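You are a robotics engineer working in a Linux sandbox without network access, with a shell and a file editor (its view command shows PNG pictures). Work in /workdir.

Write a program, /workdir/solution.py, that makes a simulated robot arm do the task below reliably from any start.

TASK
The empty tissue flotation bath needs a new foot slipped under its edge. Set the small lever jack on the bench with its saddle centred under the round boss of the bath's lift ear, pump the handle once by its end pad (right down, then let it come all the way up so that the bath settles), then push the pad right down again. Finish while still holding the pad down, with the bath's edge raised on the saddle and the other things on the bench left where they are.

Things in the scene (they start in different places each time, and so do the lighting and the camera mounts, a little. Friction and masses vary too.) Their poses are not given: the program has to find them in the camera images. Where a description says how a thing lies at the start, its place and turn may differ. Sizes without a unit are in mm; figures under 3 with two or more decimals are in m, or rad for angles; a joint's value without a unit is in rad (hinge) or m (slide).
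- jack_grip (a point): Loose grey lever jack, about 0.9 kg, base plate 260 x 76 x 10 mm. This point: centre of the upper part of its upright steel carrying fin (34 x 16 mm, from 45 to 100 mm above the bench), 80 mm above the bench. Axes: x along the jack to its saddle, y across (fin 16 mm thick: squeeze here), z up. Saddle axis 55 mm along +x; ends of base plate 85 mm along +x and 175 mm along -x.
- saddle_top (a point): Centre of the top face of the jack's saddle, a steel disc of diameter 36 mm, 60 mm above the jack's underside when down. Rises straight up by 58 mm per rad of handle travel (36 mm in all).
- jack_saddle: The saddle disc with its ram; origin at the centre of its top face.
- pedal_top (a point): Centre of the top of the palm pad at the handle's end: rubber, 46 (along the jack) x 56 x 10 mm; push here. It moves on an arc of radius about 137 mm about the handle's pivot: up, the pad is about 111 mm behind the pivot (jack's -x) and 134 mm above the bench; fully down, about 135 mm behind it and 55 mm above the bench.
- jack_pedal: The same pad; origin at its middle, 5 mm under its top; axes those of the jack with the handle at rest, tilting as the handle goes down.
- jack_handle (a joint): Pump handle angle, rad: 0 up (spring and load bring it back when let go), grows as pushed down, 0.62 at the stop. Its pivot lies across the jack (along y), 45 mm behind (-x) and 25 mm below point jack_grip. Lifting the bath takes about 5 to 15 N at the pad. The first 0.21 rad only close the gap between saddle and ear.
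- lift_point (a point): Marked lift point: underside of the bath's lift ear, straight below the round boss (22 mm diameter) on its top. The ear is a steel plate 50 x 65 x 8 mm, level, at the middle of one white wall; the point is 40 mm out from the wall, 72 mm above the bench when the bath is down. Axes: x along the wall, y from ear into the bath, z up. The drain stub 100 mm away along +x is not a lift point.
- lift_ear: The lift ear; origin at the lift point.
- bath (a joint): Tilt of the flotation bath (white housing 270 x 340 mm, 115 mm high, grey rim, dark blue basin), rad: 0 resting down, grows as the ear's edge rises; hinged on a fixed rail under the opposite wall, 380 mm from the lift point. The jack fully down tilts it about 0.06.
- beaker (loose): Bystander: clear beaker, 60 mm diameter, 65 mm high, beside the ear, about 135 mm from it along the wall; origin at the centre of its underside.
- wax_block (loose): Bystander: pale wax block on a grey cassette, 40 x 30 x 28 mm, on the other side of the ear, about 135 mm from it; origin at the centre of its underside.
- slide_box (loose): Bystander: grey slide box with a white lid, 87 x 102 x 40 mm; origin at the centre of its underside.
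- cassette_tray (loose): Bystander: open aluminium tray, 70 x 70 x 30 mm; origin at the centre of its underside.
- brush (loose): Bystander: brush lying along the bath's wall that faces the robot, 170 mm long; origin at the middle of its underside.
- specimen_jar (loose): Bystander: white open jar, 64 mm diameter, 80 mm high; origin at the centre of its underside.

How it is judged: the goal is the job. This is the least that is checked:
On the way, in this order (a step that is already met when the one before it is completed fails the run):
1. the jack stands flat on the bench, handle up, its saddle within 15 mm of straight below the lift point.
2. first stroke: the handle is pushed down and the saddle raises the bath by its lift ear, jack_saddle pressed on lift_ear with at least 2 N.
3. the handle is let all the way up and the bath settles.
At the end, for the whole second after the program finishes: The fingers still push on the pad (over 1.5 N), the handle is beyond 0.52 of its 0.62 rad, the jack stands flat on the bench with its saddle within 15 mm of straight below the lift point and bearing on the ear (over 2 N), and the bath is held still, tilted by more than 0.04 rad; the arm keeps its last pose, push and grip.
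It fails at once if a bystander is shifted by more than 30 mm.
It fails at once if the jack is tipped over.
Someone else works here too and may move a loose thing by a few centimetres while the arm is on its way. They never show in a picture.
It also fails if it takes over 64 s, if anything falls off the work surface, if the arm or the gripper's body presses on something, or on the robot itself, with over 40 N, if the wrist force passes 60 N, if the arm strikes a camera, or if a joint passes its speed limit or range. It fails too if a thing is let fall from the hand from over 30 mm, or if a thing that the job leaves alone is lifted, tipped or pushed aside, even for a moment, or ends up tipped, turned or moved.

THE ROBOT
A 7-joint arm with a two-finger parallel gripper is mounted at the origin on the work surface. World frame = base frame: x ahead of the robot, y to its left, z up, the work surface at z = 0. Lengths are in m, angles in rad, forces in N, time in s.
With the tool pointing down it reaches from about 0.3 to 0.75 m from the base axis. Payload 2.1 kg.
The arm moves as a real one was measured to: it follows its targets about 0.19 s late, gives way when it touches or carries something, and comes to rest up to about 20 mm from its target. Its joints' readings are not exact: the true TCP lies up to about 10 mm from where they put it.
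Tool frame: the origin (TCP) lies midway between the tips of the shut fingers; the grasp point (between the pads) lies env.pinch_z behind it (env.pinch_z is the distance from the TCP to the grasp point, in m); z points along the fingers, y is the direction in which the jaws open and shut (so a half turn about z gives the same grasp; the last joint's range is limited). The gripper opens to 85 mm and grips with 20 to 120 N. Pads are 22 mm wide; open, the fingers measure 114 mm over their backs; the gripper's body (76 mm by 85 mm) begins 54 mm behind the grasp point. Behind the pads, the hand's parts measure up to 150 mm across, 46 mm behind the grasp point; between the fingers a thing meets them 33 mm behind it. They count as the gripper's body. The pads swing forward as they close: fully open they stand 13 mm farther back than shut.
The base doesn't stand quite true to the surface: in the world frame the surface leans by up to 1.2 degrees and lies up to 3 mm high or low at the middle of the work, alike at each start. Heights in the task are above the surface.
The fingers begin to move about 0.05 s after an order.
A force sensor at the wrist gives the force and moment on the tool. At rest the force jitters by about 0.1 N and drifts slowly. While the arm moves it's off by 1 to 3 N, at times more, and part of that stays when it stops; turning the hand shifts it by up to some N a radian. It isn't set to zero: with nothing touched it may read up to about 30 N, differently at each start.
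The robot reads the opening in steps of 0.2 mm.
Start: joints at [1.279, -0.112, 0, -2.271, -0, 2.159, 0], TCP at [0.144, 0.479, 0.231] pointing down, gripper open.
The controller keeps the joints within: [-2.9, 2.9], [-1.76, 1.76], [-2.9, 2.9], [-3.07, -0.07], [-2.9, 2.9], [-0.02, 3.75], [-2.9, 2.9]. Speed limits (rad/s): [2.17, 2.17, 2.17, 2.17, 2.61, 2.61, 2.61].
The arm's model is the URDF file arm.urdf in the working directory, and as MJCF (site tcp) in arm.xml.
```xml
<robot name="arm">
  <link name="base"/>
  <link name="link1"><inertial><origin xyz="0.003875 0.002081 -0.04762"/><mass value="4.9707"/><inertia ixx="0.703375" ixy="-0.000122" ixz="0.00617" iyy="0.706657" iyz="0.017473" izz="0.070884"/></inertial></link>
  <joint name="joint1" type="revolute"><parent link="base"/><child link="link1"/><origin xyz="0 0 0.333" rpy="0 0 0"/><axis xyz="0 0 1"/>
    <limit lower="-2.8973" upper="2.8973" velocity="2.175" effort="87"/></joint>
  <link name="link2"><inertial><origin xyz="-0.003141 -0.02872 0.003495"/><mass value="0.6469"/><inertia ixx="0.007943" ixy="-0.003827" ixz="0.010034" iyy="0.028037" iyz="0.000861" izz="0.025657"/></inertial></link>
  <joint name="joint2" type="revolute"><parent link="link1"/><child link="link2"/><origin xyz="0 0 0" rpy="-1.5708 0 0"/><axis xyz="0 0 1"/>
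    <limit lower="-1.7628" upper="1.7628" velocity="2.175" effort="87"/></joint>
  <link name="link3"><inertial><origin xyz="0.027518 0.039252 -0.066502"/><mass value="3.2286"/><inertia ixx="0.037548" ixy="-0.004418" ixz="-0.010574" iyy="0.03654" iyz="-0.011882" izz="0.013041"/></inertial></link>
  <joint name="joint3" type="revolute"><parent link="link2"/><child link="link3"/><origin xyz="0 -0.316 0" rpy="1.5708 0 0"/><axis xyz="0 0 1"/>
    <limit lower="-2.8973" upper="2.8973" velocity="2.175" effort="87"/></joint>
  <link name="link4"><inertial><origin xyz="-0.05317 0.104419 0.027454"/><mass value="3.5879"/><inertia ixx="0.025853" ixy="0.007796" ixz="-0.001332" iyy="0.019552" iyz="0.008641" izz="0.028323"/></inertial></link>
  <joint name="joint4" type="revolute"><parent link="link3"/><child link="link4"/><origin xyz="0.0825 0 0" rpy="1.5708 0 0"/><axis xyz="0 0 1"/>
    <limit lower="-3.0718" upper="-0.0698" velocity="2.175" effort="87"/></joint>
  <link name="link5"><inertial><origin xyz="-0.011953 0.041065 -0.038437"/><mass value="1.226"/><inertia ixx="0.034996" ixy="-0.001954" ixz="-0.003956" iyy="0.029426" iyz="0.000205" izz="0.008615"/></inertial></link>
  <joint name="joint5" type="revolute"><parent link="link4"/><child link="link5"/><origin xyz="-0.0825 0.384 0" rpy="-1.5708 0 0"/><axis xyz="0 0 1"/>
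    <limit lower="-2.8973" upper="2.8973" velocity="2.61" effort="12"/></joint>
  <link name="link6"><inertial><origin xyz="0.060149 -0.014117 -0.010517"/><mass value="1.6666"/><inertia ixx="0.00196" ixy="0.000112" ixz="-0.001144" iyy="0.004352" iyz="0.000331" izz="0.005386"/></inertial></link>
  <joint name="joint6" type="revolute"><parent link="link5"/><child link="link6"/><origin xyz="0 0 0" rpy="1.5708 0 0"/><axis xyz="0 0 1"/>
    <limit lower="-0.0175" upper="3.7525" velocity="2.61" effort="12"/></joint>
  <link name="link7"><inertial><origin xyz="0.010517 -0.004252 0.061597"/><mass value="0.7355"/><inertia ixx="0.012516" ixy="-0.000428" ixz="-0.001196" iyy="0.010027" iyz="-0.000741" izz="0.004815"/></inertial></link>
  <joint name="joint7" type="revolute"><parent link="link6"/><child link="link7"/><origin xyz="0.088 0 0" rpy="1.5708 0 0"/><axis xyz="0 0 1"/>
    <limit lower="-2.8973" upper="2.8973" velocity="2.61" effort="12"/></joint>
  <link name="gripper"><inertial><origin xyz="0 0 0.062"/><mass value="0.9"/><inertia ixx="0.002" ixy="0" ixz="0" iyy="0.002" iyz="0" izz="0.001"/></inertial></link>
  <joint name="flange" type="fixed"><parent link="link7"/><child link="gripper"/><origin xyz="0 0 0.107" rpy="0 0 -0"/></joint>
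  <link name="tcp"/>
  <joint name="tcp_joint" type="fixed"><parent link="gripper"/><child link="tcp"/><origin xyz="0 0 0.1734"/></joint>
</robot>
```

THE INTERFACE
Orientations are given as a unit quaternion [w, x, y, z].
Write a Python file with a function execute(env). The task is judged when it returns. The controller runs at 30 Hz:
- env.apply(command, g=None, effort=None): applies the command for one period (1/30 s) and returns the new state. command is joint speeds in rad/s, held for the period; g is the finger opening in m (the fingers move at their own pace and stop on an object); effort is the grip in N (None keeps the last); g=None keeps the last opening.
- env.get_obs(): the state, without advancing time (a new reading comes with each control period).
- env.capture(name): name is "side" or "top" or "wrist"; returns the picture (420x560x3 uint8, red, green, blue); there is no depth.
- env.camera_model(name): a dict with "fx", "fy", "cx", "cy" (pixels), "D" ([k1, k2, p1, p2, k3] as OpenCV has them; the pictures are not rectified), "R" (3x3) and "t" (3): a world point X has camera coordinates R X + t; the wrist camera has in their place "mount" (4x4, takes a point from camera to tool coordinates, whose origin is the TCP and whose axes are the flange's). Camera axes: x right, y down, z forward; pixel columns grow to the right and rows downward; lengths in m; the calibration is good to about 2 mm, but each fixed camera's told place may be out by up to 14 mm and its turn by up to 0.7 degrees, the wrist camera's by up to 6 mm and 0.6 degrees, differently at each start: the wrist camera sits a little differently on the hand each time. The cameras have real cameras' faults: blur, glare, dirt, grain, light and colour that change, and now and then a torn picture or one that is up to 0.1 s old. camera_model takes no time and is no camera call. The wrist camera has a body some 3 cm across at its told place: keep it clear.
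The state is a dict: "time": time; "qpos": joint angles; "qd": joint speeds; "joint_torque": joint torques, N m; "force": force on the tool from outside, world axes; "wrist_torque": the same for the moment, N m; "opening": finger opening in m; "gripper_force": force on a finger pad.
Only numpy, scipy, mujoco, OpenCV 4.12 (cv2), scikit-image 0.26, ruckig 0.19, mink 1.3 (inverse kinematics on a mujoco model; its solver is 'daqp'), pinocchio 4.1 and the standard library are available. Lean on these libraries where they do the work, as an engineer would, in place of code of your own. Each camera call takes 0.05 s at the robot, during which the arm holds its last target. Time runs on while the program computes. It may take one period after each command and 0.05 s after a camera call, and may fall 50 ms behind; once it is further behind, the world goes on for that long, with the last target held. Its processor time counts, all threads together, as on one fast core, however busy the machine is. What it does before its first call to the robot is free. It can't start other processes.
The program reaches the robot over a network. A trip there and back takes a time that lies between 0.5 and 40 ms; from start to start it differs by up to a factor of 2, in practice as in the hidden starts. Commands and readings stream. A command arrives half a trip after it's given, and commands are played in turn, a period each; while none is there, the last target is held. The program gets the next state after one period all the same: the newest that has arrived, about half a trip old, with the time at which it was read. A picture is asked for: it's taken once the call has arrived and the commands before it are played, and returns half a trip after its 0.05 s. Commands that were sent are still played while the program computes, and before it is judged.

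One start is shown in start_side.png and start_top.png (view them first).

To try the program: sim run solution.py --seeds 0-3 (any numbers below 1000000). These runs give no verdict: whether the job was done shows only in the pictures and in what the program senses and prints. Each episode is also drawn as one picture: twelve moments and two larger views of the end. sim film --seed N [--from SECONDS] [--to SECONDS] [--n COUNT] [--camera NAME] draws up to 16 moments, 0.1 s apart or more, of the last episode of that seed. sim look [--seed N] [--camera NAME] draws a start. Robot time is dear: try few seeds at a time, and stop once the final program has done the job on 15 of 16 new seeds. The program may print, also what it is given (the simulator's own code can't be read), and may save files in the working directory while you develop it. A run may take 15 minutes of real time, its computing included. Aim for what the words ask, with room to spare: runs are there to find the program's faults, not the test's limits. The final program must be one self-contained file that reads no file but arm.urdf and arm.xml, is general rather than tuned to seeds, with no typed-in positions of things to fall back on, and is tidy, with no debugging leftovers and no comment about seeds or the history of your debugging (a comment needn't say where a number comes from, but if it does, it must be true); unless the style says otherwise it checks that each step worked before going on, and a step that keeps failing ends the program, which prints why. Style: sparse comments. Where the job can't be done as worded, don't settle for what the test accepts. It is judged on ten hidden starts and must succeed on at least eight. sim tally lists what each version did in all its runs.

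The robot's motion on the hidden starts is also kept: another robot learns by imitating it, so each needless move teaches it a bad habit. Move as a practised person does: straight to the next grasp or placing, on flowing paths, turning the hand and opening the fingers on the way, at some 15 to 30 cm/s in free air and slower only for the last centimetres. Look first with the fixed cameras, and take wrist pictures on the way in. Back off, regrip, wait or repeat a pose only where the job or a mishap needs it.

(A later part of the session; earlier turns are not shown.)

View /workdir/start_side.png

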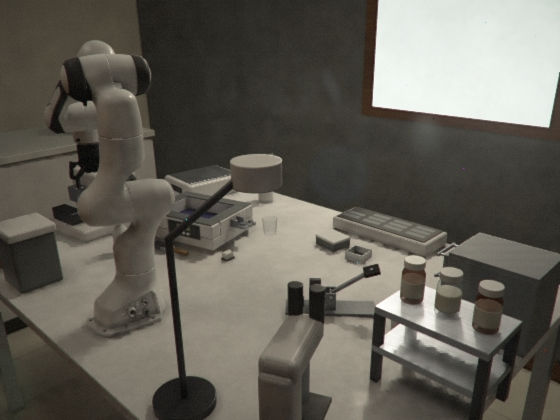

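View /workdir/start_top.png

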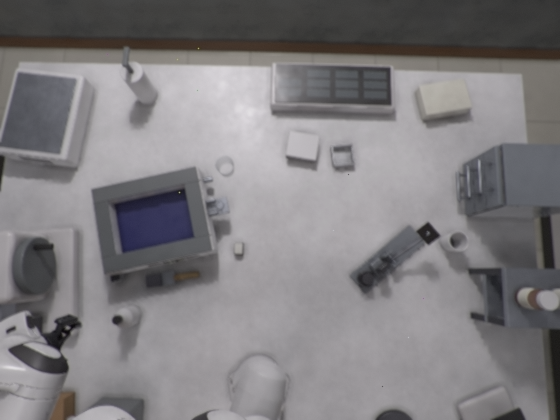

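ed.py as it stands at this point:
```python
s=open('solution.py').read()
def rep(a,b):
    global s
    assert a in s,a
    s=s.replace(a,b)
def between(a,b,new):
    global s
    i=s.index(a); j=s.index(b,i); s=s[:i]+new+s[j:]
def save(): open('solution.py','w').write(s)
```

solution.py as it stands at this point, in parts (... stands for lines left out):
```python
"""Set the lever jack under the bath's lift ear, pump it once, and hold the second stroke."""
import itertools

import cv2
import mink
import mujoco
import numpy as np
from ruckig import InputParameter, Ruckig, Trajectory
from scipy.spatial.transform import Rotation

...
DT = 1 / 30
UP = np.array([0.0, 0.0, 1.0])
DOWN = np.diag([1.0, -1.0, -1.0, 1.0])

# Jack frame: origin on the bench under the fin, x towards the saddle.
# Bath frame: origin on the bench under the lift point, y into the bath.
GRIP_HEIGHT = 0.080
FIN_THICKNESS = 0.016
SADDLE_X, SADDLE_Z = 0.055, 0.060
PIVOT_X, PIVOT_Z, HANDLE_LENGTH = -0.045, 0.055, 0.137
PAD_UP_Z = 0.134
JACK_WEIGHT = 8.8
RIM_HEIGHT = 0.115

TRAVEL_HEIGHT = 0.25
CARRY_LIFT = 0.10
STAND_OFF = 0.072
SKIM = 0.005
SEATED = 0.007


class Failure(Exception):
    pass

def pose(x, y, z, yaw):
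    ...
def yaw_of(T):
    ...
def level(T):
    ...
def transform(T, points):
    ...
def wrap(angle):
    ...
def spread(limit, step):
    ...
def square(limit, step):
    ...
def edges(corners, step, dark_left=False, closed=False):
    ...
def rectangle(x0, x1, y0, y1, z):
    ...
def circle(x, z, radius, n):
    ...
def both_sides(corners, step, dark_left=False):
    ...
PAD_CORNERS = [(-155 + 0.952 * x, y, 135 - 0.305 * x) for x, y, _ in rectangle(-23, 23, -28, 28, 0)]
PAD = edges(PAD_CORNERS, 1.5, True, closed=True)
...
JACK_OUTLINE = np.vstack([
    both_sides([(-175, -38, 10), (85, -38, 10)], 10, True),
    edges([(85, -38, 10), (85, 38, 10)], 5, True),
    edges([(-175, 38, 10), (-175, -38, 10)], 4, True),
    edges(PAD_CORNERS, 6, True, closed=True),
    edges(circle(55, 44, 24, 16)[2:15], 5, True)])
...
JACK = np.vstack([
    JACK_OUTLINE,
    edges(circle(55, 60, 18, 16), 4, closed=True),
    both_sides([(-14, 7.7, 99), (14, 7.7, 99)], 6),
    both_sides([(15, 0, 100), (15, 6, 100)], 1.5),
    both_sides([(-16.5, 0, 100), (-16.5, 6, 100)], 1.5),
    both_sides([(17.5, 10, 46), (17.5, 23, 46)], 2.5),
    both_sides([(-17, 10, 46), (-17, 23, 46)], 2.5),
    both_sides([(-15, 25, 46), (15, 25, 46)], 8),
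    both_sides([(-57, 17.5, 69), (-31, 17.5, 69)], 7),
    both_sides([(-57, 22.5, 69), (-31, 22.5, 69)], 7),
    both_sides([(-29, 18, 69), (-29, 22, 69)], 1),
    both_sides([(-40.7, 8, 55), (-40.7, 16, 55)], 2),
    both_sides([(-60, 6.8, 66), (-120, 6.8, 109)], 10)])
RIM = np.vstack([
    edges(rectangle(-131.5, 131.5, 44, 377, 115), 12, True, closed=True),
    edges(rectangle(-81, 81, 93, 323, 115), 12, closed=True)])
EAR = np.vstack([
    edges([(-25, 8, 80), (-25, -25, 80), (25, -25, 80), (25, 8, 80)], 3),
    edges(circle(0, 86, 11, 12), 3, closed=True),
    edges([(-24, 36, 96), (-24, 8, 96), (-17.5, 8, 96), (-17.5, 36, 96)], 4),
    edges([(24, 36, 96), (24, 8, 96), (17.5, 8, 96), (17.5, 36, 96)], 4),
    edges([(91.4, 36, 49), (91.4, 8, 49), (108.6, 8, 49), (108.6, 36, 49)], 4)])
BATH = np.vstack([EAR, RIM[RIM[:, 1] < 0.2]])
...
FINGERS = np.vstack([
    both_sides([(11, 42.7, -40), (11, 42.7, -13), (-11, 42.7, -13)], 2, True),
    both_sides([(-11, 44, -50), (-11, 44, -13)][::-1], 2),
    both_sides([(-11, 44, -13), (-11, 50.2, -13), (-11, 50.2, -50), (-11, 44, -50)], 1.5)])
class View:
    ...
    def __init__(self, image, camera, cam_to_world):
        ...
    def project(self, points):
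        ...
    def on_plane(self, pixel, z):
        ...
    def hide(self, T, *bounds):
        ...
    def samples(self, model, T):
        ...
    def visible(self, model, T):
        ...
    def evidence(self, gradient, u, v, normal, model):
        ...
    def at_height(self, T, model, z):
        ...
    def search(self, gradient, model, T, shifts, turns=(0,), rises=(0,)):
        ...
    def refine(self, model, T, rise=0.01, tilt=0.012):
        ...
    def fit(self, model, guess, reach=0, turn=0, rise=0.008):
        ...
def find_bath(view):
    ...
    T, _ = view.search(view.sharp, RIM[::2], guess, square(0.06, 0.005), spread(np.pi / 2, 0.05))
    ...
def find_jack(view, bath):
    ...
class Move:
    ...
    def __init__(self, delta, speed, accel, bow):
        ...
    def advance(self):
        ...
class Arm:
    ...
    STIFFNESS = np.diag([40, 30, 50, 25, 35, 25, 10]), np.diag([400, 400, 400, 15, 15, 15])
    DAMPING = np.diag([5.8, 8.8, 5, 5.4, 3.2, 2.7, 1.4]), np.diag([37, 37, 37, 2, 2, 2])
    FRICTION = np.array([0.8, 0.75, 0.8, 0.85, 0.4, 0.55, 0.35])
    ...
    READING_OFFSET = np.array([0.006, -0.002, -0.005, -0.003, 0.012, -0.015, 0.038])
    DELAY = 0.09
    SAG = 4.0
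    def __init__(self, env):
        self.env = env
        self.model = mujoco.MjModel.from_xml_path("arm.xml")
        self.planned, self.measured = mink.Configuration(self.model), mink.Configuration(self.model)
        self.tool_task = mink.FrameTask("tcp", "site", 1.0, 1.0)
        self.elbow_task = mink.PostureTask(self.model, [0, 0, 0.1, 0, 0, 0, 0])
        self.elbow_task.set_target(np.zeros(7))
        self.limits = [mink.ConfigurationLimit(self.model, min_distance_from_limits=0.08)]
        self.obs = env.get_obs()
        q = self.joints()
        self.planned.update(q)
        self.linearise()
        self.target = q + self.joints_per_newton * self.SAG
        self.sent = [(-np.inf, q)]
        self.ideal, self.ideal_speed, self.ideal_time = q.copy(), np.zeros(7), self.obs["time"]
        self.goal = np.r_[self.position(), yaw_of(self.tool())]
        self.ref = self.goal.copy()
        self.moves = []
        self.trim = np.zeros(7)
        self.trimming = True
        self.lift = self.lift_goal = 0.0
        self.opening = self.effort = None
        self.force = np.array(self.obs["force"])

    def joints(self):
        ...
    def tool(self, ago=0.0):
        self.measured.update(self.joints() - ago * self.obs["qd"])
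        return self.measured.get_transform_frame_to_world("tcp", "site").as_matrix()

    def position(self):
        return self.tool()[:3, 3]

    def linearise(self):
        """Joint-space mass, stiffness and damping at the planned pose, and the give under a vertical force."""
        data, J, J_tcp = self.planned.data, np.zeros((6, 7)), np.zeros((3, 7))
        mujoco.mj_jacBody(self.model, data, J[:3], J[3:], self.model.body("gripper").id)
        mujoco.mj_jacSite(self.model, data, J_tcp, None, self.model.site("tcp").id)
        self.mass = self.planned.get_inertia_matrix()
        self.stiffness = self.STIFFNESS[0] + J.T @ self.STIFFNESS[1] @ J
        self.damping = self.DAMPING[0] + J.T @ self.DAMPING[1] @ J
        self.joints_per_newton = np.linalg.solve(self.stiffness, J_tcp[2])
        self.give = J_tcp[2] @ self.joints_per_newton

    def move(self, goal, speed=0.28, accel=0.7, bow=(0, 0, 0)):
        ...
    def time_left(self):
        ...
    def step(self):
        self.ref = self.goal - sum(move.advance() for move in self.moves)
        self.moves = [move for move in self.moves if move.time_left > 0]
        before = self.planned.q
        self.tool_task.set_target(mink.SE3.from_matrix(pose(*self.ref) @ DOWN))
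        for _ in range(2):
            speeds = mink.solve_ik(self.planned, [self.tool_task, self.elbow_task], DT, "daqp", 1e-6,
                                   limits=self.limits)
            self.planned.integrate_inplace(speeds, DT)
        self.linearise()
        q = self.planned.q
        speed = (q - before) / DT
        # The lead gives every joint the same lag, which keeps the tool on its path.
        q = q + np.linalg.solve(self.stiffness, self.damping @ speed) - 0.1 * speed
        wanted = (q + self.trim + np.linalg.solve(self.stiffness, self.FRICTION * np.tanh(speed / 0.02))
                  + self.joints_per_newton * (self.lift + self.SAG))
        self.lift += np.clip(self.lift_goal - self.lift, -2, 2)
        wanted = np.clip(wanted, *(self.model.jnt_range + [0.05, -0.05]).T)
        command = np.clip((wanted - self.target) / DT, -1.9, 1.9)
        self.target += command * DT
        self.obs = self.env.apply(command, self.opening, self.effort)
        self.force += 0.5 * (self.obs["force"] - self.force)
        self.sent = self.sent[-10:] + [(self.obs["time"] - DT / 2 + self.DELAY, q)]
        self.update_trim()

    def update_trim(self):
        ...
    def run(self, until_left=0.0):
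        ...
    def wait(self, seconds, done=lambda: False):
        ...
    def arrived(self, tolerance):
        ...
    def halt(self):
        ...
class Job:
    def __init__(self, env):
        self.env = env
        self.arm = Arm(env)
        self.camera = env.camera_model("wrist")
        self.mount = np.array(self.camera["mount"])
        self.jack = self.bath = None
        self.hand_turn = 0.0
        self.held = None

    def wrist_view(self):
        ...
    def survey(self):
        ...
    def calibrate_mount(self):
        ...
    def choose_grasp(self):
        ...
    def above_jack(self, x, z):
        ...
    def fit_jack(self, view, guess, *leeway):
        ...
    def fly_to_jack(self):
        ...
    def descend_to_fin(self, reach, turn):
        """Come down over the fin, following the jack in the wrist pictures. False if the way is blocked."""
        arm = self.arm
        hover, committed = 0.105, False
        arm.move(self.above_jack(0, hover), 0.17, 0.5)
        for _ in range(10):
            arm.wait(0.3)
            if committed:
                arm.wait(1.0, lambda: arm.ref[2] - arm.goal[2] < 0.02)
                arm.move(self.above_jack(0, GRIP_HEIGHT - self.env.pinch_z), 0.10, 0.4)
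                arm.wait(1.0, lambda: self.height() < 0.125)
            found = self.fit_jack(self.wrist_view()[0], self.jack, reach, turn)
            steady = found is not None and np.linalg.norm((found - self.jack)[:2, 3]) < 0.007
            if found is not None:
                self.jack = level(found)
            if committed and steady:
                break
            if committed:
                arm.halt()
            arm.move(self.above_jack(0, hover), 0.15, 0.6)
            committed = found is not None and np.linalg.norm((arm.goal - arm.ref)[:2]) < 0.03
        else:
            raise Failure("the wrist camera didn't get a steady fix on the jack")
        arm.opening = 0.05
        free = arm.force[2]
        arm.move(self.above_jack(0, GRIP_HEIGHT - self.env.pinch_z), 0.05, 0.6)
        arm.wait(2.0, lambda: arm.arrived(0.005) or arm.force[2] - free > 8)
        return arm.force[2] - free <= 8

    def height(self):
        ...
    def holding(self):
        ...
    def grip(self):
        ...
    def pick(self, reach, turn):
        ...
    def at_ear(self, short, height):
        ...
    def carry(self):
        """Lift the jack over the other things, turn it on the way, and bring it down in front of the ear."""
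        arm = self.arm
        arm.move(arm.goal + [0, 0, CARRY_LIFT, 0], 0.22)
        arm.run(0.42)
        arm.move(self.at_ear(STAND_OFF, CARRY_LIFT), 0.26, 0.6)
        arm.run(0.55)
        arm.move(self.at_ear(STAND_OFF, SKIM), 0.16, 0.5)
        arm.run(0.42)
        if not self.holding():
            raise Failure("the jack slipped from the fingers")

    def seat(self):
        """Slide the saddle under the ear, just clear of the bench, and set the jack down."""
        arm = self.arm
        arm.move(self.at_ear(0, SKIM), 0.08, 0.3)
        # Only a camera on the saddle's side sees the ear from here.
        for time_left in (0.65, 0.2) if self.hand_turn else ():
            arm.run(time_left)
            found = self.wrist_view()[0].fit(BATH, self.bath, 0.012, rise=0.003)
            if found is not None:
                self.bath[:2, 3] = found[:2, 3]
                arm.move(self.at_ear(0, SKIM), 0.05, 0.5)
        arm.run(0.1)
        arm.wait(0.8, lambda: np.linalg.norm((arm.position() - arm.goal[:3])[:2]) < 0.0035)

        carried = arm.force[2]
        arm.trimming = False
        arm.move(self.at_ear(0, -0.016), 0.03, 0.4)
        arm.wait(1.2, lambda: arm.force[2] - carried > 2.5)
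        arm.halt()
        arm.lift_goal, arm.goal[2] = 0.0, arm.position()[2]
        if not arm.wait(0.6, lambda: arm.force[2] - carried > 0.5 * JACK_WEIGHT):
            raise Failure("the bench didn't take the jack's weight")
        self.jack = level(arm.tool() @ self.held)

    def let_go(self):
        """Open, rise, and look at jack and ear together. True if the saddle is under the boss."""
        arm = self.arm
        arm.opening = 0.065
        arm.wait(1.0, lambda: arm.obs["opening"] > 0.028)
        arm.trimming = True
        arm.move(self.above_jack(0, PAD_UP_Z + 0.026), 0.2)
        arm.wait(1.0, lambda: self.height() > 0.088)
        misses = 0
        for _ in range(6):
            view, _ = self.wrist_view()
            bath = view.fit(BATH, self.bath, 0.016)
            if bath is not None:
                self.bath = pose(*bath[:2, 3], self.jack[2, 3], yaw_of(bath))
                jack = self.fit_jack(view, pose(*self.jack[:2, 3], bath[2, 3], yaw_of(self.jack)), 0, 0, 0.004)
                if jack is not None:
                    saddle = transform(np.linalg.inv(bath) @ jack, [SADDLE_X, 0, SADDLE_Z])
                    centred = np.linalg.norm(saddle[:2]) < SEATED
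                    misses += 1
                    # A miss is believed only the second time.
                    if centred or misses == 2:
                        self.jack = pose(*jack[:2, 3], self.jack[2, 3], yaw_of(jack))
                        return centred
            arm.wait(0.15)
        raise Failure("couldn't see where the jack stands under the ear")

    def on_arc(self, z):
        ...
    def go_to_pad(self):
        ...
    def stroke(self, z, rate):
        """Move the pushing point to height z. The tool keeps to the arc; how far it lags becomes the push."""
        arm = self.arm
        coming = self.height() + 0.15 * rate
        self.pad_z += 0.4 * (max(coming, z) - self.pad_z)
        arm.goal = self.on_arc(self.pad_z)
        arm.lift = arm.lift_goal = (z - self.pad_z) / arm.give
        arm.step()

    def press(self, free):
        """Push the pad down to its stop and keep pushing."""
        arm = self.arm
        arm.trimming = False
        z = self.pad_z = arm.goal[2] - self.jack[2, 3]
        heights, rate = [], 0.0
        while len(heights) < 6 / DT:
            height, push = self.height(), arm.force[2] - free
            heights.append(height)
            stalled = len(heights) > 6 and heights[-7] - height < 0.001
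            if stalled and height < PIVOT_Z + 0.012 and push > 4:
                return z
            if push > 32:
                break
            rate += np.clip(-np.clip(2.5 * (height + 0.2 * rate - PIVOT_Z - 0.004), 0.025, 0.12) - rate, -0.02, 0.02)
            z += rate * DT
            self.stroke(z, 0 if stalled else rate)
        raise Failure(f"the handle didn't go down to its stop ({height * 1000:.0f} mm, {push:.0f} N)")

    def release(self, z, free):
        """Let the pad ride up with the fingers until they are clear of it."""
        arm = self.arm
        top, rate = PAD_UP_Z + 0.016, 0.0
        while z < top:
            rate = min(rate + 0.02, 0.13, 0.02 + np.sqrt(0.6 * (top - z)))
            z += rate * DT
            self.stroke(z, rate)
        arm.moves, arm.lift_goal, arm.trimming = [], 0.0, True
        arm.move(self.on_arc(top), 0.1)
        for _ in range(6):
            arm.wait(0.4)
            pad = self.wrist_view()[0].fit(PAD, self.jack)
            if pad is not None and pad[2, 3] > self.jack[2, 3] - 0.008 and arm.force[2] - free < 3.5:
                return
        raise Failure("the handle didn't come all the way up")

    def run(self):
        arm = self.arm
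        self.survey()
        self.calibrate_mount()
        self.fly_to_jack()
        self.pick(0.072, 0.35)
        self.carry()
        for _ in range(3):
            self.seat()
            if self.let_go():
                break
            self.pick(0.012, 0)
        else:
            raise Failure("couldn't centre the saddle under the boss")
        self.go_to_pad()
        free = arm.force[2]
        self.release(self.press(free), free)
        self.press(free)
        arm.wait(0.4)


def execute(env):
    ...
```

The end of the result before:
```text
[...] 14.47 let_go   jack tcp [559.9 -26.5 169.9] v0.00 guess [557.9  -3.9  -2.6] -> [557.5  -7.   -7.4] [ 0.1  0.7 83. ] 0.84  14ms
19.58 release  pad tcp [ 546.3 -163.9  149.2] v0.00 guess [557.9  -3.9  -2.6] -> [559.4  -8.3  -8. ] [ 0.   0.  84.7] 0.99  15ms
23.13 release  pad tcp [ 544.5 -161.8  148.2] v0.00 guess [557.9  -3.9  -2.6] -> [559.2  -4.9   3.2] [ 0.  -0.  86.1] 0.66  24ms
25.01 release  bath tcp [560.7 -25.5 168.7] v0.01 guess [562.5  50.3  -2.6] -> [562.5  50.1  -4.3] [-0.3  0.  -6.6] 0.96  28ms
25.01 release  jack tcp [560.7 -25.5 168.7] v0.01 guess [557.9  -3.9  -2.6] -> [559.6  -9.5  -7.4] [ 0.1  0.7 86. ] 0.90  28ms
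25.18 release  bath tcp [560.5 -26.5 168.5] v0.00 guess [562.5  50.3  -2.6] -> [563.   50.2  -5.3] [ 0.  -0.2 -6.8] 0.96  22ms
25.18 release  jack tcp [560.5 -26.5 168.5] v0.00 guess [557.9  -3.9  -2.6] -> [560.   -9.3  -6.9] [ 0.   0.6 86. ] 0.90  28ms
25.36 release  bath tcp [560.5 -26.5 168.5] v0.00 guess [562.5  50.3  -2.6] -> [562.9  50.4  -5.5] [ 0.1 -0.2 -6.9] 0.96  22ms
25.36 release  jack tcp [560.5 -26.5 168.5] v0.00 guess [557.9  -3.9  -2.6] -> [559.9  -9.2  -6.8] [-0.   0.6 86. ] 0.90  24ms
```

```bash
cd /workdir; python - <<'E'
from ed import *
rep("SKIM = 0.005","SKIM = 0.006")
rep("import itertools\n","import itertools\nfrom collections import deque\n")
rep("""        self.force = np.array(self.obs["force"])
""","""        self.forces = deque([self.obs["force"][2]], maxlen=15)
""")
rep("""        self.force += 0.5 * (self.obs["force"] - self.force)
""","""        self.forces.append(self.obs["force"][2])
""")
rep("    def linearise(self):",'''    def force(self, readings=3):
        """Upward force on the tool, not zeroed: the median of the latest readings."""
        return np.median(list(self.forces)[-readings:])

    def linearise(self):''')
import ed
ed.s=ed.s.replace("free = arm.force[2]","free = arm.force(15)").replace("carried = arm.force[2]","carried = arm.force(15)").replace("arm.force[2]","arm.force()")
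rep("        arm.run(0.42)\n        arm.move(self.at_ear(STAND_OFF, CARRY","        arm.run(0.5)\n        arm.move(self.at_ear(STAND_OFF, CARRY")
rep("        arm.run(0.42)\n        if not","        arm.run(0.55)\n        if not")
between("        # Only a camera on the saddle","        arm.run(0.1)","""        places = [self.bath[:2, 3].copy()]
        # Only a camera on the saddle's side sees the ear from here.
        for time_left in (0.6, 0.2) if self.hand_turn else ():
            arm.run(time_left)
            found = self.wrist_view()[0].fit(BATH, self.bath, 0.012, rise=0.003)
            if found is not None:
                places.append(found[:2, 3])
                self.bath[:2, 3] = np.median(places, axis=0)
                arm.move(self.at_ear(0, SKIM), 0.05, 0.5)
""")
rep("PAD_UP_Z + 0.026), 0.2)","PAD_UP_Z + 0.026), 0.17)")
rep("self.height() + 0.15 * rate","self.height() + 0.24 * rate")
between("    def press(self","    def release",'''    def press(self, free):
        """Push the pad down to its stop and keep pushing. Returns the pushing point's height."""
        arm = self.arm
        arm.trimming = False
        z = self.pad_z = arm.goal[2] - self.jack[2, 3]
        heights, loads, rate = [], [], 0.0
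        while True:
            height, push = self.height(), arm.force() - free
            heights.append(height)
            if PAD_DOWN_Z + 0.01 < height < PAD_DOWN_Z + 0.035:
                loads.append(push)
            stalled = len(heights) > 6 and heights[-7] - height < 0.001
            if stalled and abs(height - PAD_DOWN_Z) < 0.01 and push > 4:
                break
            if push > 32 or height < PAD_DOWN_Z - 0.015 or len(heights) > 6 / DT:
                raise Failure(f"the handle didn't reach its stop (fingers at {height * 1000:.0f} mm, {push:.0f} N)")
            wanted = -np.clip(2.5 * (height + 0.2 * rate - PAD_DOWN_Z), 0.025, 0.12)
            rate += np.clip(wanted - rate, -0.02, 0.02)
            z += rate * DT
            self.stroke(z, 0 if stalled else rate)
        if np.median(loads) < 3.5:
            raise Failure("the handle went down without the bath's load on it")
        return z

''')
rep("PAD_UP_Z = 0.134\n","PAD_UP_Z = 0.134\nPAD_DOWN_Z = 0.058  # of the fingertips, which rest on an edge on the tilted pad\n")
rep('''        """Let the pad ride up with the fingers until they are clear of it."""
        arm = self.arm
''','''        """Let the pad ride up with the fingers until they are clear of it, and see that it is up."""
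        arm = self.arm
        bench = arm.position()[2] - PAD_DOWN_Z
''')
rep("pad[2, 3] > self.jack[2, 3] - 0.008","pad[2, 3] > bench - 0.011")
rep("        self.held = None\n","        self.held = None\n        self.pad_z = None\n")
save()
E
sed -n '1,45p;135,700p' solution.py; awk 'length>120' solution.py
```

```text
"""Set the lever jack under the bath's lift ear, pump it once, and hold the second stroke."""
import itertools
from collections import deque

import cv2
import mink
import mujoco
import numpy as np
from ruckig import InputParameter, Ruckig, Trajectory
from scipy.spatial.transform import Rotation

cv2.setNumThreads(1)

DT = 1 / 30
UP = np.array([0.0, 0.0, 1.0])
DOWN = np.diag([1.0, -1.0, -1.0, 1.0])

# Jack frame: origin on the bench under the fin, x towards the saddle.
# Bath frame: origin on the bench under the lift point, y into the bath.
GRIP_HEIGHT = 0.080
FIN_THICKNESS = 0.016
SADDLE_X, SADDLE_Z = 0.055, 0.060
PIVOT_X, PIVOT_Z, HANDLE_LENGTH = -0.045, 0.055, 0.137
PAD_UP_Z = 0.134
PAD_DOWN_Z = 0.058  # of the fingertips, which rest on an edge on the tilted pad
JACK_WEIGHT = 8.8
RIM_HEIGHT = 0.115

TRAVEL_HEIGHT = 0.25
CARRY_LIFT = 0.10
STAND_OFF = 0.072
SKIM = 0.006
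SEATED = 0.007


class Failure(Exception):
    pass


def pose(x, y, z, yaw):
    c, s = np.cos(yaw), np.sin(yaw)
    return np.array([[c, -s, 0, x], [s, c, 0, y], [0, 0, 1, z], [0, 0, 0, 1]])


def yaw_of(T):


# --------------------------------------------------------------------- vision

class View:
    """One picture with its camera, for fitting edge models."""

    def __init__(self, image, camera, cam_to_world):
        self.image = image
        self.K = np.array([[camera["fx"], 0, camera["cx"]], [0, camera["fy"], camera["cy"]], [0, 0, 1]])
        self.D = np.asarray(camera["D"], float)
        self.centre = cam_to_world[:3, 3]
        self.world_to_cam = np.linalg.inv(cam_to_world)
        grey = cv2.GaussianBlur(cv2.cvtColor(image, cv2.COLOR_RGB2GRAY).astype(np.float32), (0, 0), 0.9)
        self.log = cv2.log(grey + 0.25 * float(grey.mean()) + 1)
        self.sharp = [cv2.Sobel(self.log, -1, *d, scale=0.125) for d in ((1, 0), (0, 1))]
        self.soft = [2.6 * cv2.GaussianBlur(g, (0, 0), 2.4) for g in self.sharp]
        self.noise = 0.02 + 3 * float(np.median(np.abs([g[::5, ::5] for g in self.sharp])))
        self.clear = np.zeros(grey.shape, np.uint8)
        self.clear[3:-3, 3:-3] = 1

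    def project(self, points):
        """Pixels of world points, and their derivatives by the points."""
        cam = transform(self.world_to_cam, points)
        cam[:, 2] = np.maximum(cam[:, 2], np.abs(cam[:, :2]).max(1) / 1.2)
        pixels, jac = cv2.projectPoints(cam, np.zeros(3), np.zeros(3), self.K, self.D)
        return pixels[:, 0], jac[:, 3:6].reshape(-1, 2, 3) @ self.world_to_cam[:3, :3]

    def on_plane(self, pixel, z):
        ray = cv2.undistortPoints(np.array([[pixel]], float), self.K, self.D)[0, 0]
        ray = np.r_[ray, 1] @ self.world_to_cam[:3, :3]
        return self.centre + ray * (z - self.centre[2]) / ray[2]

    def hide(self, T, *bounds):
        """Ignore what a box in frame T covers."""
        pixels = self.project(transform(T, list(itertools.product(*bounds))))[0]
        for layer in self.clear, *self.sharp, *self.soft:
            cv2.fillConvexPoly(layer, cv2.convexHull(pixels.astype(np.int32)), 0)

    def samples(self, model, T):
        points = transform(T, model[:, :3])
        pixels, jac = self.project(points)
        tangent = np.einsum("nij,nj->ni", jac, model[:, 3:6] @ T[:3, :3].T)
        normal = tangent[:, ::-1] * [-1, 1] / np.linalg.norm(tangent, axis=1, keepdims=True)
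        return points, pixels, jac, normal

    def visible(self, model, T):
        pixels = self.project(transform(T, model[:, :3]))[0]
        return cv2.remap(self.clear, pixels[:, None].astype(np.float32), None, cv2.INTER_NEAREST)[:, 0] > 0

    def evidence(self, gradient, u, v, normal, model):
        """From 0 to 1: how much like the sample's edge the picture is at each of its trial pixels."""
        gx, gy = (cv2.remap(g, u, v, cv2.INTER_LINEAR) for g in gradient)
        nx, ny = normal.T[:, :, None].astype(np.float32)
        across = gx * nx + gy * ny
        either_way = model[:, 6] == 0
        across[either_way] = np.abs(across[either_way])
        across = np.maximum(across - np.abs(gx * ny - gy * nx), 0)
        return across / (across + self.noise)

    def at_height(self, T, model, z):
        """The pose moved along the line of sight to height z."""
        sight = self.centre - transform(T, model[:, :3].mean(0))
        return pose(*(sight * (z - T[2, 3]) / sight[2]), 0) @ T

    def search(self, gradient, model, T, shifts, turns=(0,), rises=(0,)):
        """Best pose and score on a grid: level shifts, turns, and rises along the line of sight."""
        shifts = np.c_[shifts, np.ones(len(shifts))].astype(np.float32)
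        middle = transform(T, model[:, :3].mean(0))
        best, best_score = T, -1
        for turn, rise in itertools.product(turns, rises):
            trial = self.at_height(pose(*middle, turn) @ pose(*-middle, 0) @ T, model, T[2, 3] + rise)
            _, pixels, jac, normal = self.samples(model, trial)
            u, v = (np.c_[jac[:, i, :2], pixels[:, i]].astype(np.float32) @ shifts.T for i in (0, 1))
            score = self.evidence(gradient, u, v, normal, model).mean(0)
            if score.max() > best_score:
                best, best_score = pose(*shifts[score.argmax(), :2], 0, 0) @ trial, score.max()
        return best, best_score

    def refine(self, model, T, rise=0.01, tilt=0.012):
        """Robust least squares on nearby edges. Returns the pose and the share of samples it meets."""
        prior = np.diag(1 / np.square([0.02, 0.02, rise, tilt, tilt, 0.05]))
        moved = np.zeros(6)
        for span in (4, 3, 2, 2):
            points, pixels, jac, normal = self.samples(model, T)
            offsets = np.linspace(-span, span, 25)
            u, v = ((pixels[:, i, None] + offsets * normal[:, i, None]).astype(np.float32) for i in (0, 1))
            found = self.evidence(self.sharp, u, v, normal, model)
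            k = (found * (1 - 0.35 * (offsets / span) ** 2)).argmax(1)
            miss, found = offsets[k], found[np.arange(len(k)), k]
            pull = np.einsum("ni,nij->nj", normal, jac)
            A = np.c_[pull, np.cross(points - T[:3, 3], pull)]
            delta = np.zeros(6)
            for _ in range(3):
                weight = found ** 2 / (1 + ((miss - A @ delta) / (0.3 * span)) ** 2)
                delta = np.linalg.solve(A.T * weight @ A + prior, A.T * weight @ miss - prior @ moved)
            moved += delta
            T = T.copy()
            T[:3, :3] = Rotation.from_rotvec(delta[3:]).as_matrix() @ T[:3, :3]
            T[:3, 3] += delta[:3]
        met = (found > 0.25) & (np.abs(miss - A @ delta) < 1.3)
        return T, met.sum() / max(len(model), 40)

    def fit(self, model, guess, reach=0, turn=0, rise=0.008):
        """Close-range fit; reach, turn and rise say how far out the guess may be. None if the thing isn't there."""
        T = guess
        if reach:
            outline = model[model[:, 6] > 0][::2] if turn else model
            T, _ = self.search(self.soft, outline, T, square(reach, 0.004), spread(turn, 0.07))
        model = model[self.visible(model, T)]
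        if len(model) < 25:
            return None
        T, _ = self.search(self.soft, model, T, square(0.0075, 0.0015), spread(0.03, 0.03), spread(rise, rise))
        T = self.at_height(T, model, guess[2, 3])
        # Long parallel edges fix a thing's place along them poorly, so that direction gets its own search.
        along = np.outer(spread(0.028, 0.0007), T[:2, 0])
        T, _ = self.search(self.sharp, model, T, along, rises=spread(rise, rise / 2))
        T, _ = self.search(self.sharp, model, T, square(0.0028, 0.0007), spread(0.015, 0.015), spread(rise / 2, rise / 4))
        T, share = self.refine(model, T, rise / 2)
        return T if share > 0.58 else None


def find_bath(view):
    """From above: the blue basin says where to fit the rim. Which end has the ear is left open."""
    rgb = cv2.GaussianBlur(view.image.astype(np.float32), (0, 0), 2) + 5
    blue = np.log(2 * rgb[..., 2] / (rgb[..., 0] + rgb[..., 1]))
    blue -= np.median(blue)
    count, _, stats, centres = cv2.connectedComponentsWithStats(np.uint8(blue > 0.4 * np.quantile(blue, 0.992)))
    if count < 2:
        return None
    basin = view.on_plane(centres[1 + stats[1:, cv2.CC_STAT_AREA].argmax()], RIM_HEIGHT - 0.015)
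    guess = pose(*(basin - RIM[:, :3].mean(0))[:2], 0, 0)
    T, _ = view.search(view.sharp, RIM[::2], guess, square(0.06, 0.005), spread(np.pi / 2, 0.05))
    T, share = view.refine(RIM, T, 0.005, 0.002)
    return pose(*T[:2, 3], 0, yaw_of(T)) if share > 0.58 else None


def find_jack(view, bath):
    """From above: fit the outline at the darkest narrow patches within the arm's reach."""
    darkness = cv2.blur(cv2.morphologyEx(view.log, cv2.MORPH_BLACKHAT, np.ones((45, 45), np.uint8)), (41, 41))
    ground = [(r * np.cos(a), r * np.sin(a), 0) for r in np.arange(0.3, 0.75, 0.015) for a in spread(1.2, 0.025)]
    ground = np.array(ground)[np.linalg.norm(ground - transform(bath, RIM[:, :3].mean(0)), axis=1) > 0.28]
    dark = cv2.remap(darkness, view.project(ground)[0][:, None].astype(np.float32), None, cv2.INTER_LINEAR)[:, 0]
    for _ in range(6):
        spot = ground[dark.argmax()]
        dark[np.linalg.norm(ground - spot, axis=1) < 0.08] = 0
        guess = pose(*(spot - JACK_OUTLINE[:, :3].mean(0))[:2], 0, 0)
        T, _ = view.search(view.sharp, JACK_OUTLINE[::2], guess, square(0.072, 0.006), spread(np.pi, 0.08))
        T, _ = view.search(view.sharp, JACK_OUTLINE, T, square(0.008, 0.002), spread(0.06, 0.02))
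        T, share = view.refine(JACK_OUTLINE, T, 0.002, 0.002)
        if share > 0.65:
            return level(T)
    return None


# --------------------------------------------------------------------- motion

class Move:
    """A jerk-limited displacement in (x, y, z, yaw), straight or bowed. Moves that overlap add up."""

    def __init__(self, delta, speed, accel, bow):
        s = np.linspace(0, 1, 101)[:, None]
        self.path = (1 - s) * delta - 4 * s * (1 - s) * np.r_[bow, 0]
        steps = np.diff(self.path, axis=0)
        self.arc = np.r_[0, np.cumsum(np.maximum(np.linalg.norm(steps[:, :3], axis=1), 0.18 * abs(steps[:, 3])) + 1e-9)]
        limits = InputParameter(1)
        limits.current_position, limits.target_position = [0], [self.arc[-1]]
        limits.max_velocity, limits.max_acceleration, limits.max_jerk = [speed], [accel], [6 * accel]
        self.timing = Trajectory(1)
        Ruckig(1).calculate(limits, self.timing)
        self.time_left = self.timing.duration

    def advance(self):
        """Play one period; returns the displacement still to come."""
        self.time_left = max(self.time_left - DT, 0)
        travelled = self.timing.at_time(self.timing.duration - self.time_left)[0][0]
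        return np.array([np.interp(travelled, self.arc, column) for column in self.path.T])


class Arm:
    """Keeps the tool pointing down along (x, y, z, yaw) moves, making up for the arm's give and friction."""

    # The arm acts as springs and dampers at the joints and at the flange, behind a delay.
    STIFFNESS = np.diag([40, 30, 50, 25, 35, 25, 10]), np.diag([400, 400, 400, 15, 15, 15])
    DAMPING = np.diag([5.8, 8.8, 5, 5.4, 3.2, 2.7, 1.4]), np.diag([37, 37, 37, 2, 2, 2])
    FRICTION = np.array([0.8, 0.75, 0.8, 0.85, 0.4, 0.55, 0.35])
    # True joint angles less their readings, from a hand-eye calibration.
    READING_OFFSET = np.array([0.006, -0.002, -0.005, -0.003, 0.012, -0.015, 0.038])
    DELAY = 0.09
    SAG = 4.0

    def __init__(self, env):
        self.env = env
        self.model = mujoco.MjModel.from_xml_path("arm.xml")
        self.planned, self.measured = mink.Configuration(self.model), mink.Configuration(self.model)
        self.tool_task = mink.FrameTask("tcp", "site", 1.0, 1.0)
        self.elbow_task = mink.PostureTask(self.model, [0, 0, 0.1, 0, 0, 0, 0])
        self.elbow_task.set_target(np.zeros(7))
        self.limits = [mink.ConfigurationLimit(self.model, min_distance_from_limits=0.08)]
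        self.obs = env.get_obs()
        q = self.joints()
        self.planned.update(q)
        self.linearise()
        self.target = q + self.joints_per_newton * self.SAG
        self.sent = [(-np.inf, q)]
        self.ideal, self.ideal_speed, self.ideal_time = q.copy(), np.zeros(7), self.obs["time"]
        self.goal = np.r_[self.position(), yaw_of(self.tool())]
        self.ref = self.goal.copy()
        self.moves = []
        self.trim = np.zeros(7)
        self.trimming = True
        self.lift = self.lift_goal = 0.0
        self.opening = self.effort = None
        self.forces = deque([self.obs["force"][2]], maxlen=15)

    def joints(self):
        return self.obs["qpos"] + self.READING_OFFSET

    def tool(self, ago=0.0):
        self.measured.update(self.joints() - ago * self.obs["qd"])
        return self.measured.get_transform_frame_to_world("tcp", "site").as_matrix()

    def position(self):
        return self.tool()[:3, 3]

    def force(self, readings=3):
        """Upward force on the tool, not zeroed: the median of the latest readings."""
        return np.median(list(self.forces)[-readings:])

    def linearise(self):
        """Joint-space mass, stiffness and damping at the planned pose, and the give under a vertical force."""
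        data, J, J_tcp = self.planned.data, np.zeros((6, 7)), np.zeros((3, 7))
        mujoco.mj_jacBody(self.model, data, J[:3], J[3:], self.model.body("gripper").id)
        mujoco.mj_jacSite(self.model, data, J_tcp, None, self.model.site("tcp").id)
        self.mass = self.planned.get_inertia_matrix()
        self.stiffness = self.STIFFNESS[0] + J.T @ self.STIFFNESS[1] @ J
        self.damping = self.DAMPING[0] + J.T @ self.DAMPING[1] @ J
        self.joints_per_newton = np.linalg.solve(self.stiffness, J_tcp[2])
        self.give = J_tcp[2] @ self.joints_per_newton

    def move(self, goal, speed=0.28, accel=0.7, bow=(0, 0, 0)):
        """Start a move from the present goal; it blends with those still under way."""
        goal = np.array(goal, float)
        self.moves.append(Move(goal - self.goal, speed, accel, bow))
        self.goal = goal

    def time_left(self):
        return max((move.time_left for move in self.moves), default=0)

    def step(self):
        self.ref = self.goal - sum(move.advance() for move in self.moves)
        self.moves = [move for move in self.moves if move.time_left > 0]
        before = self.planned.q
        self.tool_task.set_target(mink.SE3.from_matrix(pose(*self.ref) @ DOWN))
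        for _ in range(2):
            speeds = mink.solve_ik(self.planned, [self.tool_task, self.elbow_task], DT, "daqp", 1e-6,
                                   limits=self.limits)
            self.planned.integrate_inplace(speeds, DT)
        self.linearise()
        q = self.planned.q
        speed = (q - before) / DT
        # The lead gives every joint the same lag, which keeps the tool on its path.
        q = q + np.linalg.solve(self.stiffness, self.damping @ speed) - 0.1 * speed
        wanted = (q + self.trim + np.linalg.solve(self.stiffness, self.FRICTION * np.tanh(speed / 0.02))
                  + self.joints_per_newton * (self.lift + self.SAG))
        self.lift += np.clip(self.lift_goal - self.lift, -2, 2)
        wanted = np.clip(wanted, *(self.model.jnt_range + [0.05, -0.05]).T)
        command = np.clip((wanted - self.target) / DT, -1.9, 1.9)
        self.target += command * DT
        self.obs = self.env.apply(command, self.opening, self.effort)
        self.forces.append(self.obs["force"][2])
        self.sent = self.sent[-10:] + [(self.obs["time"] - DT / 2 + self.DELAY, q)]
        self.update_trim()

    def update_trim(self):
        """Integrate the difference from an ideal arm, one with the same lag but no friction or load."""
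        h = DT / 4
        inverse = np.linalg.inv(self.mass + h * self.damping)
        while self.ideal_time < self.obs["time"] - h / 2:
            self.ideal_time += h
            pull = next((q for due, q in reversed(self.sent) if due <= self.ideal_time), self.sent[0][1]) - self.ideal
            self.ideal_speed = inverse @ (self.mass @ self.ideal_speed + h * self.stiffness @ pull)
            self.ideal += h * self.ideal_speed
        if self.trimming:
            rate = 3.0 / (1 + np.abs(self.ideal_speed).max() / 0.4)
            self.trim = np.clip(self.trim + rate * DT * np.clip(self.ideal - self.joints(), -0.02, 0.02), -0.07, 0.07)

    def run(self, until_left=0.0):
        while self.time_left() > until_left:
            self.step()

    def wait(self, seconds, done=lambda: False):
        for _ in range(round(seconds / DT)):
            if done():
                return True
            self.step()
        return done()

    def arrived(self, tolerance):
        return not self.moves and np.linalg.norm(self.position() - self.goal[:3]) < tolerance

    def halt(self):
        """Drop what is left of all moves."""
        self.moves = []
        self.goal = self.ref.copy()


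# ----------------------------------------------------------------------- task

class Job:
    def __init__(self, env):
        self.env = env
        self.arm = Arm(env)
        self.camera = env.camera_model("wrist")
        self.mount = np.array(self.camera["mount"])
        self.jack = self.bath = None
        self.hand_turn = 0.0
        self.held = None
        self.pad_z = None

    def wrist_view(self):
        arm = self.arm
        image = self.env.capture("wrist")
        arm.obs = self.env.get_obs()
        tool = arm.tool(ago=0.057)
        view = View(image, self.camera, tool @ self.mount)
        half = arm.obs["opening"] / 2
        for side in (1, -1):
            view.hide(tool, (-0.013, 0.013), (side * (half - 0.001), side * (half + 0.012)),
                      (-0.06, 0.002 - 7.2 * half ** 2))
            view.hide(tool, (-0.02, 0.02), (side * half, side * 0.075), (-0.1, -0.045 - 7.2 * half ** 2))
        view.hide(tool, (-0.036, 0.036), (-0.04, 0.04), (-0.12, -0.1))
        return view, tool

    def survey(self):
        camera = self.env.camera_model("top")
        cam_to_world = np.linalg.inv(np.r_[np.c_[camera["R"], camera["t"]], [[0, 0, 0, 1]]])
        for _ in range(5):
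            view = View(self.env.capture("top"), camera, cam_to_world)
            self.bath = find_bath(view)
            self.jack = None if self.bath is None else find_jack(view, self.bath)
            if self.jack is not None:
                break
        else:
            raise Failure("the top camera doesn't show the bath and the jack")
        # The ear is on the end wall that faces the free bench, where the jack stands.
        if transform(np.linalg.inv(self.bath), self.jack[:3, 3])[1] > 0:
            self.bath = self.bath @ pose(0, 2 * RIM[:, 1].mean(), 0, np.pi)

    def calibrate_mount(self):
        """The open fingers show how the wrist camera really sits."""
        for _ in range(3):
            view = View(self.env.capture("wrist"), self.camera, self.mount)
            T, _ = view.search(view.sharp, FINGERS, np.eye(4), square(0.008, 0.0007), rises=spread(0.008, 0.002))
            T, share = view.refine(FINGERS, T, tilt=0.005)
            if share > 0.5:
                self.mount = np.linalg.inv(T) @ self.mount
                return

    def choose_grasp(self):
        """Prefer the wrist camera over the saddle, unless the wrist's range forbids it or forces the long turn."""
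        x, y = self.jack[:2, 3]
        bearing = np.arctan2(y, x)
        yaw = bearing + wrap(yaw_of(self.jack) + np.pi - bearing)
        self.hand_turn = np.pi
        if abs(yaw - bearing) > 2.5 or abs(yaw - wrap(yaw_of(self.bath) - np.pi / 2)) > 3.4:
            yaw = bearing + wrap(yaw_of(self.jack) - bearing)
            self.hand_turn = 0.0
        return yaw

    def above_jack(self, x, z):
        """Tool goal at (x, 0, z) in the jack's frame, lined up with the jack."""
        yaw = self.arm.goal[3]
        return np.r_[transform(self.jack, [x, 0, z]), yaw + wrap(yaw_of(self.jack) + self.hand_turn - yaw)]

    def fit_jack(self, view, guess, *leeway):
        view.hide(self.bath, (-0.026, 0.026), (-0.026, 0.04), (0.072, 0.08))
        return view.fit(JACK, guess, *leeway)

    def fly_to_jack(self):
        """One sweep to above the jack, bowed so that the wrist camera passes over the ear."""
        arm = self.arm
        start, end, ear = arm.goal[:3], np.r_[self.jack[:2, 3], TRAVEL_HEIGHT], self.bath[:3, 3]
        ahead = np.r_[(end - start)[:2], 0] / np.linalg.norm((end - start)[:2])
        aside = np.cross(UP, ahead)
        offset = (ear - start) @ aside
        arm.move([*end, self.choose_grasp()], bow=aside * (offset - np.clip(offset, -0.05, 0.05)))
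        arm.wait(arm.time_left(), lambda: (ear - (arm.tool() @ self.mount)[:3, 3]) @ ahead < 0.10)

        sightings = []
        for _ in range(5):
            found = self.wrist_view()[0].fit(BATH, self.bath, 0.056)
            if found is not None:
                sightings.append(np.r_[found[:3, 3], yaw_of(found)])
            if len(sightings) == 3 or (len(sightings) == 2 and np.linalg.norm(np.subtract(*sightings)[:2]) < 0.003):
                break
            arm.wait(0.13)
        if not sightings:
            raise Failure("the wrist camera didn't find the lift ear")
        bath = pose(*np.median(sightings, axis=0))
        # The top camera's error is much the same at the jack.
        self.jack[:2, 3] += bath[:2, 3] - self.bath[:2, 3]
        self.bath = bath
        arm.run(0.85)

    def descend_to_fin(self, reach, turn):
        """Come down over the fin, following the jack in the wrist pictures. False if the way is blocked."""
        arm = self.arm
        hover, committed = 0.105, False
        arm.move(self.above_jack(0, hover), 0.17, 0.5)
        for _ in range(10):
            arm.wait(0.3)
            if committed:
                arm.wait(1.0, lambda: arm.ref[2] - arm.goal[2] < 0.02)
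                arm.move(self.above_jack(0, GRIP_HEIGHT - self.env.pinch_z), 0.10, 0.4)
                arm.wait(1.0, lambda: self.height() < 0.125)
            found = self.fit_jack(self.wrist_view()[0], self.jack, reach, turn)
            steady = found is not None and np.linalg.norm((found - self.jack)[:2, 3]) < 0.007
            if found is not None:
                self.jack = level(found)
            if committed and steady:
                break
            if committed:
                arm.halt()
            arm.move(self.above_jack(0, hover), 0.15, 0.6)
            committed = found is not None and np.linalg.norm((arm.goal - arm.ref)[:2]) < 0.03
        else:
            raise Failure("the wrist camera didn't get a steady fix on the jack")
        arm.opening = 0.05
        free = arm.force(15)
        arm.move(self.above_jack(0, GRIP_HEIGHT - self.env.pinch_z), 0.05, 0.6)
        arm.wait(2.0, lambda: arm.arrived(0.005) or arm.force() - free > 8)
        return arm.force() - free <= 8

    def height(self):
        """Of the TCP above the bench under the jack."""
        return self.arm.position()[2] - self.jack[2, 3]

    def holding(self):
        return abs(self.arm.obs["opening"] - FIN_THICKNESS) < 0.004

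    def grip(self):
        """Close on the fin and note where the jack sits in the hand."""
        arm = self.arm
        arm.opening, arm.effort, arm.trimming = 0.0, 100, False
        arm.wait(1.0, lambda: arm.obs["gripper_force"] > 40)
        if not self.holding():
            return False
        view, tool = self.wrist_view()
        x, _, z = transform(np.linalg.inv(tool), self.jack[:3, 3])
        self.held = pose(x, 0, z, self.hand_turn) @ DOWN
        found = self.fit_jack(view, tool @ self.held, 0, 0, 0.004)
        if found is not None:
            self.held = np.linalg.inv(tool) @ found
        # The bench height at the jack is better known than the ear's from the sweep.
        self.bath[2, 3] += 0.7 * ((tool @ self.held)[2, 3] - self.bath[2, 3])
        return True

    def pick(self, reach, turn):
        arm = self.arm
        for _ in range(3):
            if self.descend_to_fin(reach, turn) and self.grip():
                arm.lift_goal, arm.trimming = JACK_WEIGHT, True
                return
            arm.halt()
            arm.opening, arm.trimming = 0.085, True
            arm.wait(0.4)
            arm.move(self.above_jack(0, 0.2))
            arm.run(0.2)
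        raise Failure("couldn't grip the jack's fin")

    def at_ear(self, short, height):
        """Tool goal that puts the held saddle short of the lift point, the jack at a height above the bench."""
        yaw = wrap(yaw_of(self.bath) + np.pi / 2 + yaw_of(self.held) - self.hand_turn) - self.hand_turn
        saddle = transform(pose(0, 0, 0, yaw) @ DOWN @ self.held, [SADDLE_X, 0, SADDLE_Z])
        return np.r_[transform(self.bath, [0, -short, SADDLE_Z + height]) - saddle, yaw]

    def carry(self):
        """Lift the jack over the other things, turn it on the way, and bring it down in front of the ear."""
        arm = self.arm
        arm.move(arm.goal + [0, 0, CARRY_LIFT, 0], 0.22)
        arm.run(0.5)
        arm.move(self.at_ear(STAND_OFF, CARRY_LIFT), 0.26, 0.6)
        arm.run(0.55)
        arm.move(self.at_ear(STAND_OFF, SKIM), 0.16, 0.5)
        arm.run(0.55)
        if not self.holding():
            raise Failure("the jack slipped from the fingers")

    def seat(self):
        """Slide the saddle under the ear, just clear of the bench, and set the jack down."""
        arm = self.arm
        arm.move(self.at_ear(0, SKIM), 0.08, 0.3)
        places = [self.bath[:2, 3].copy()]
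        # Only a camera on the saddle's side sees the ear from here.
        for time_left in (0.6, 0.2) if self.hand_turn else ():
            arm.run(time_left)
            found = self.wrist_view()[0].fit(BATH, self.bath, 0.012, rise=0.003)
            if found is not None:
                places.append(found[:2, 3])
                self.bath[:2, 3] = np.median(places, axis=0)
                arm.move(self.at_ear(0, SKIM), 0.05, 0.5)
        arm.run(0.1)
        arm.wait(0.8, lambda: np.linalg.norm((arm.position() - arm.goal[:3])[:2]) < 0.0035)

        carried = arm.force(15)
        arm.trimming = False
        arm.move(self.at_ear(0, -0.016), 0.03, 0.4)
        arm.wait(1.2, lambda: arm.force() - carried > 2.5)
        arm.halt()
        arm.lift_goal, arm.goal[2] = 0.0, arm.position()[2]
        if not arm.wait(0.6, lambda: arm.force() - carried > 0.5 * JACK_WEIGHT):
            raise Failure("the bench didn't take the jack's weight")
        self.jack = level(arm.tool() @ self.held)

    def let_go(self):
        """Open, rise, and look at jack and ear together. True if the saddle is under the boss."""
        arm = self.arm
        arm.opening = 0.065
        arm.wait(1.0, lambda: arm.obs["opening"] > 0.028)
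        arm.trimming = True
        arm.move(self.above_jack(0, PAD_UP_Z + 0.026), 0.17)
        arm.wait(1.0, lambda: self.height() > 0.088)
        misses = 0
        for _ in range(6):
            view, _ = self.wrist_view()
            bath = view.fit(BATH, self.bath, 0.016)
            if bath is not None:
                self.bath = pose(*bath[:2, 3], self.jack[2, 3], yaw_of(bath))
                jack = self.fit_jack(view, pose(*self.jack[:2, 3], bath[2, 3], yaw_of(self.jack)), 0, 0, 0.004)
                if jack is not None:
                    saddle = transform(np.linalg.inv(bath) @ jack, [SADDLE_X, 0, SADDLE_Z])
                    centred = np.linalg.norm(saddle[:2]) < SEATED
                    misses += 1
                    # A miss is believed only the second time.
                    if centred or misses == 2:
                        self.jack = pose(*jack[:2, 3], self.jack[2, 3], yaw_of(jack))
                        return centred
            arm.wait(0.15)
        raise Failure("couldn't see where the jack stands under the ear")

    def on_arc(self, z):
        """Tool goal on the pad's arc, at a height above the bench."""
        rise = np.clip(z, PIVOT_Z, PAD_UP_Z) - PIVOT_Z
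        return self.above_jack(PIVOT_X - np.sqrt(HANDLE_LENGTH ** 2 - rise ** 2), z)

    def go_to_pad(self):
        arm = self.arm
        arm.opening = 0.0
        arm.move(self.on_arc(PAD_UP_Z + 0.026), 0.25)
        arm.run(0.25)

    def stroke(self, z, rate):
        """Move the pushing point to height z. The tool keeps to the arc; how far it lags becomes the push."""
        arm = self.arm
        coming = self.height() + 0.24 * rate
        self.pad_z += 0.4 * (max(coming, z) - self.pad_z)
        arm.goal = self.on_arc(self.pad_z)
        arm.lift = arm.lift_goal = (z - self.pad_z) / arm.give
        arm.step()

    def press(self, free):
        """Push the pad down to its stop and keep pushing. Returns the pushing point's height."""
        arm = self.arm
        arm.trimming = False
        z = self.pad_z = arm.goal[2] - self.jack[2, 3]
        T, _ = self.search(self.sharp, model, T, square(0.0028, 0.0007), spread(0.015, 0.015), spread(rise / 2, rise / 4))
```

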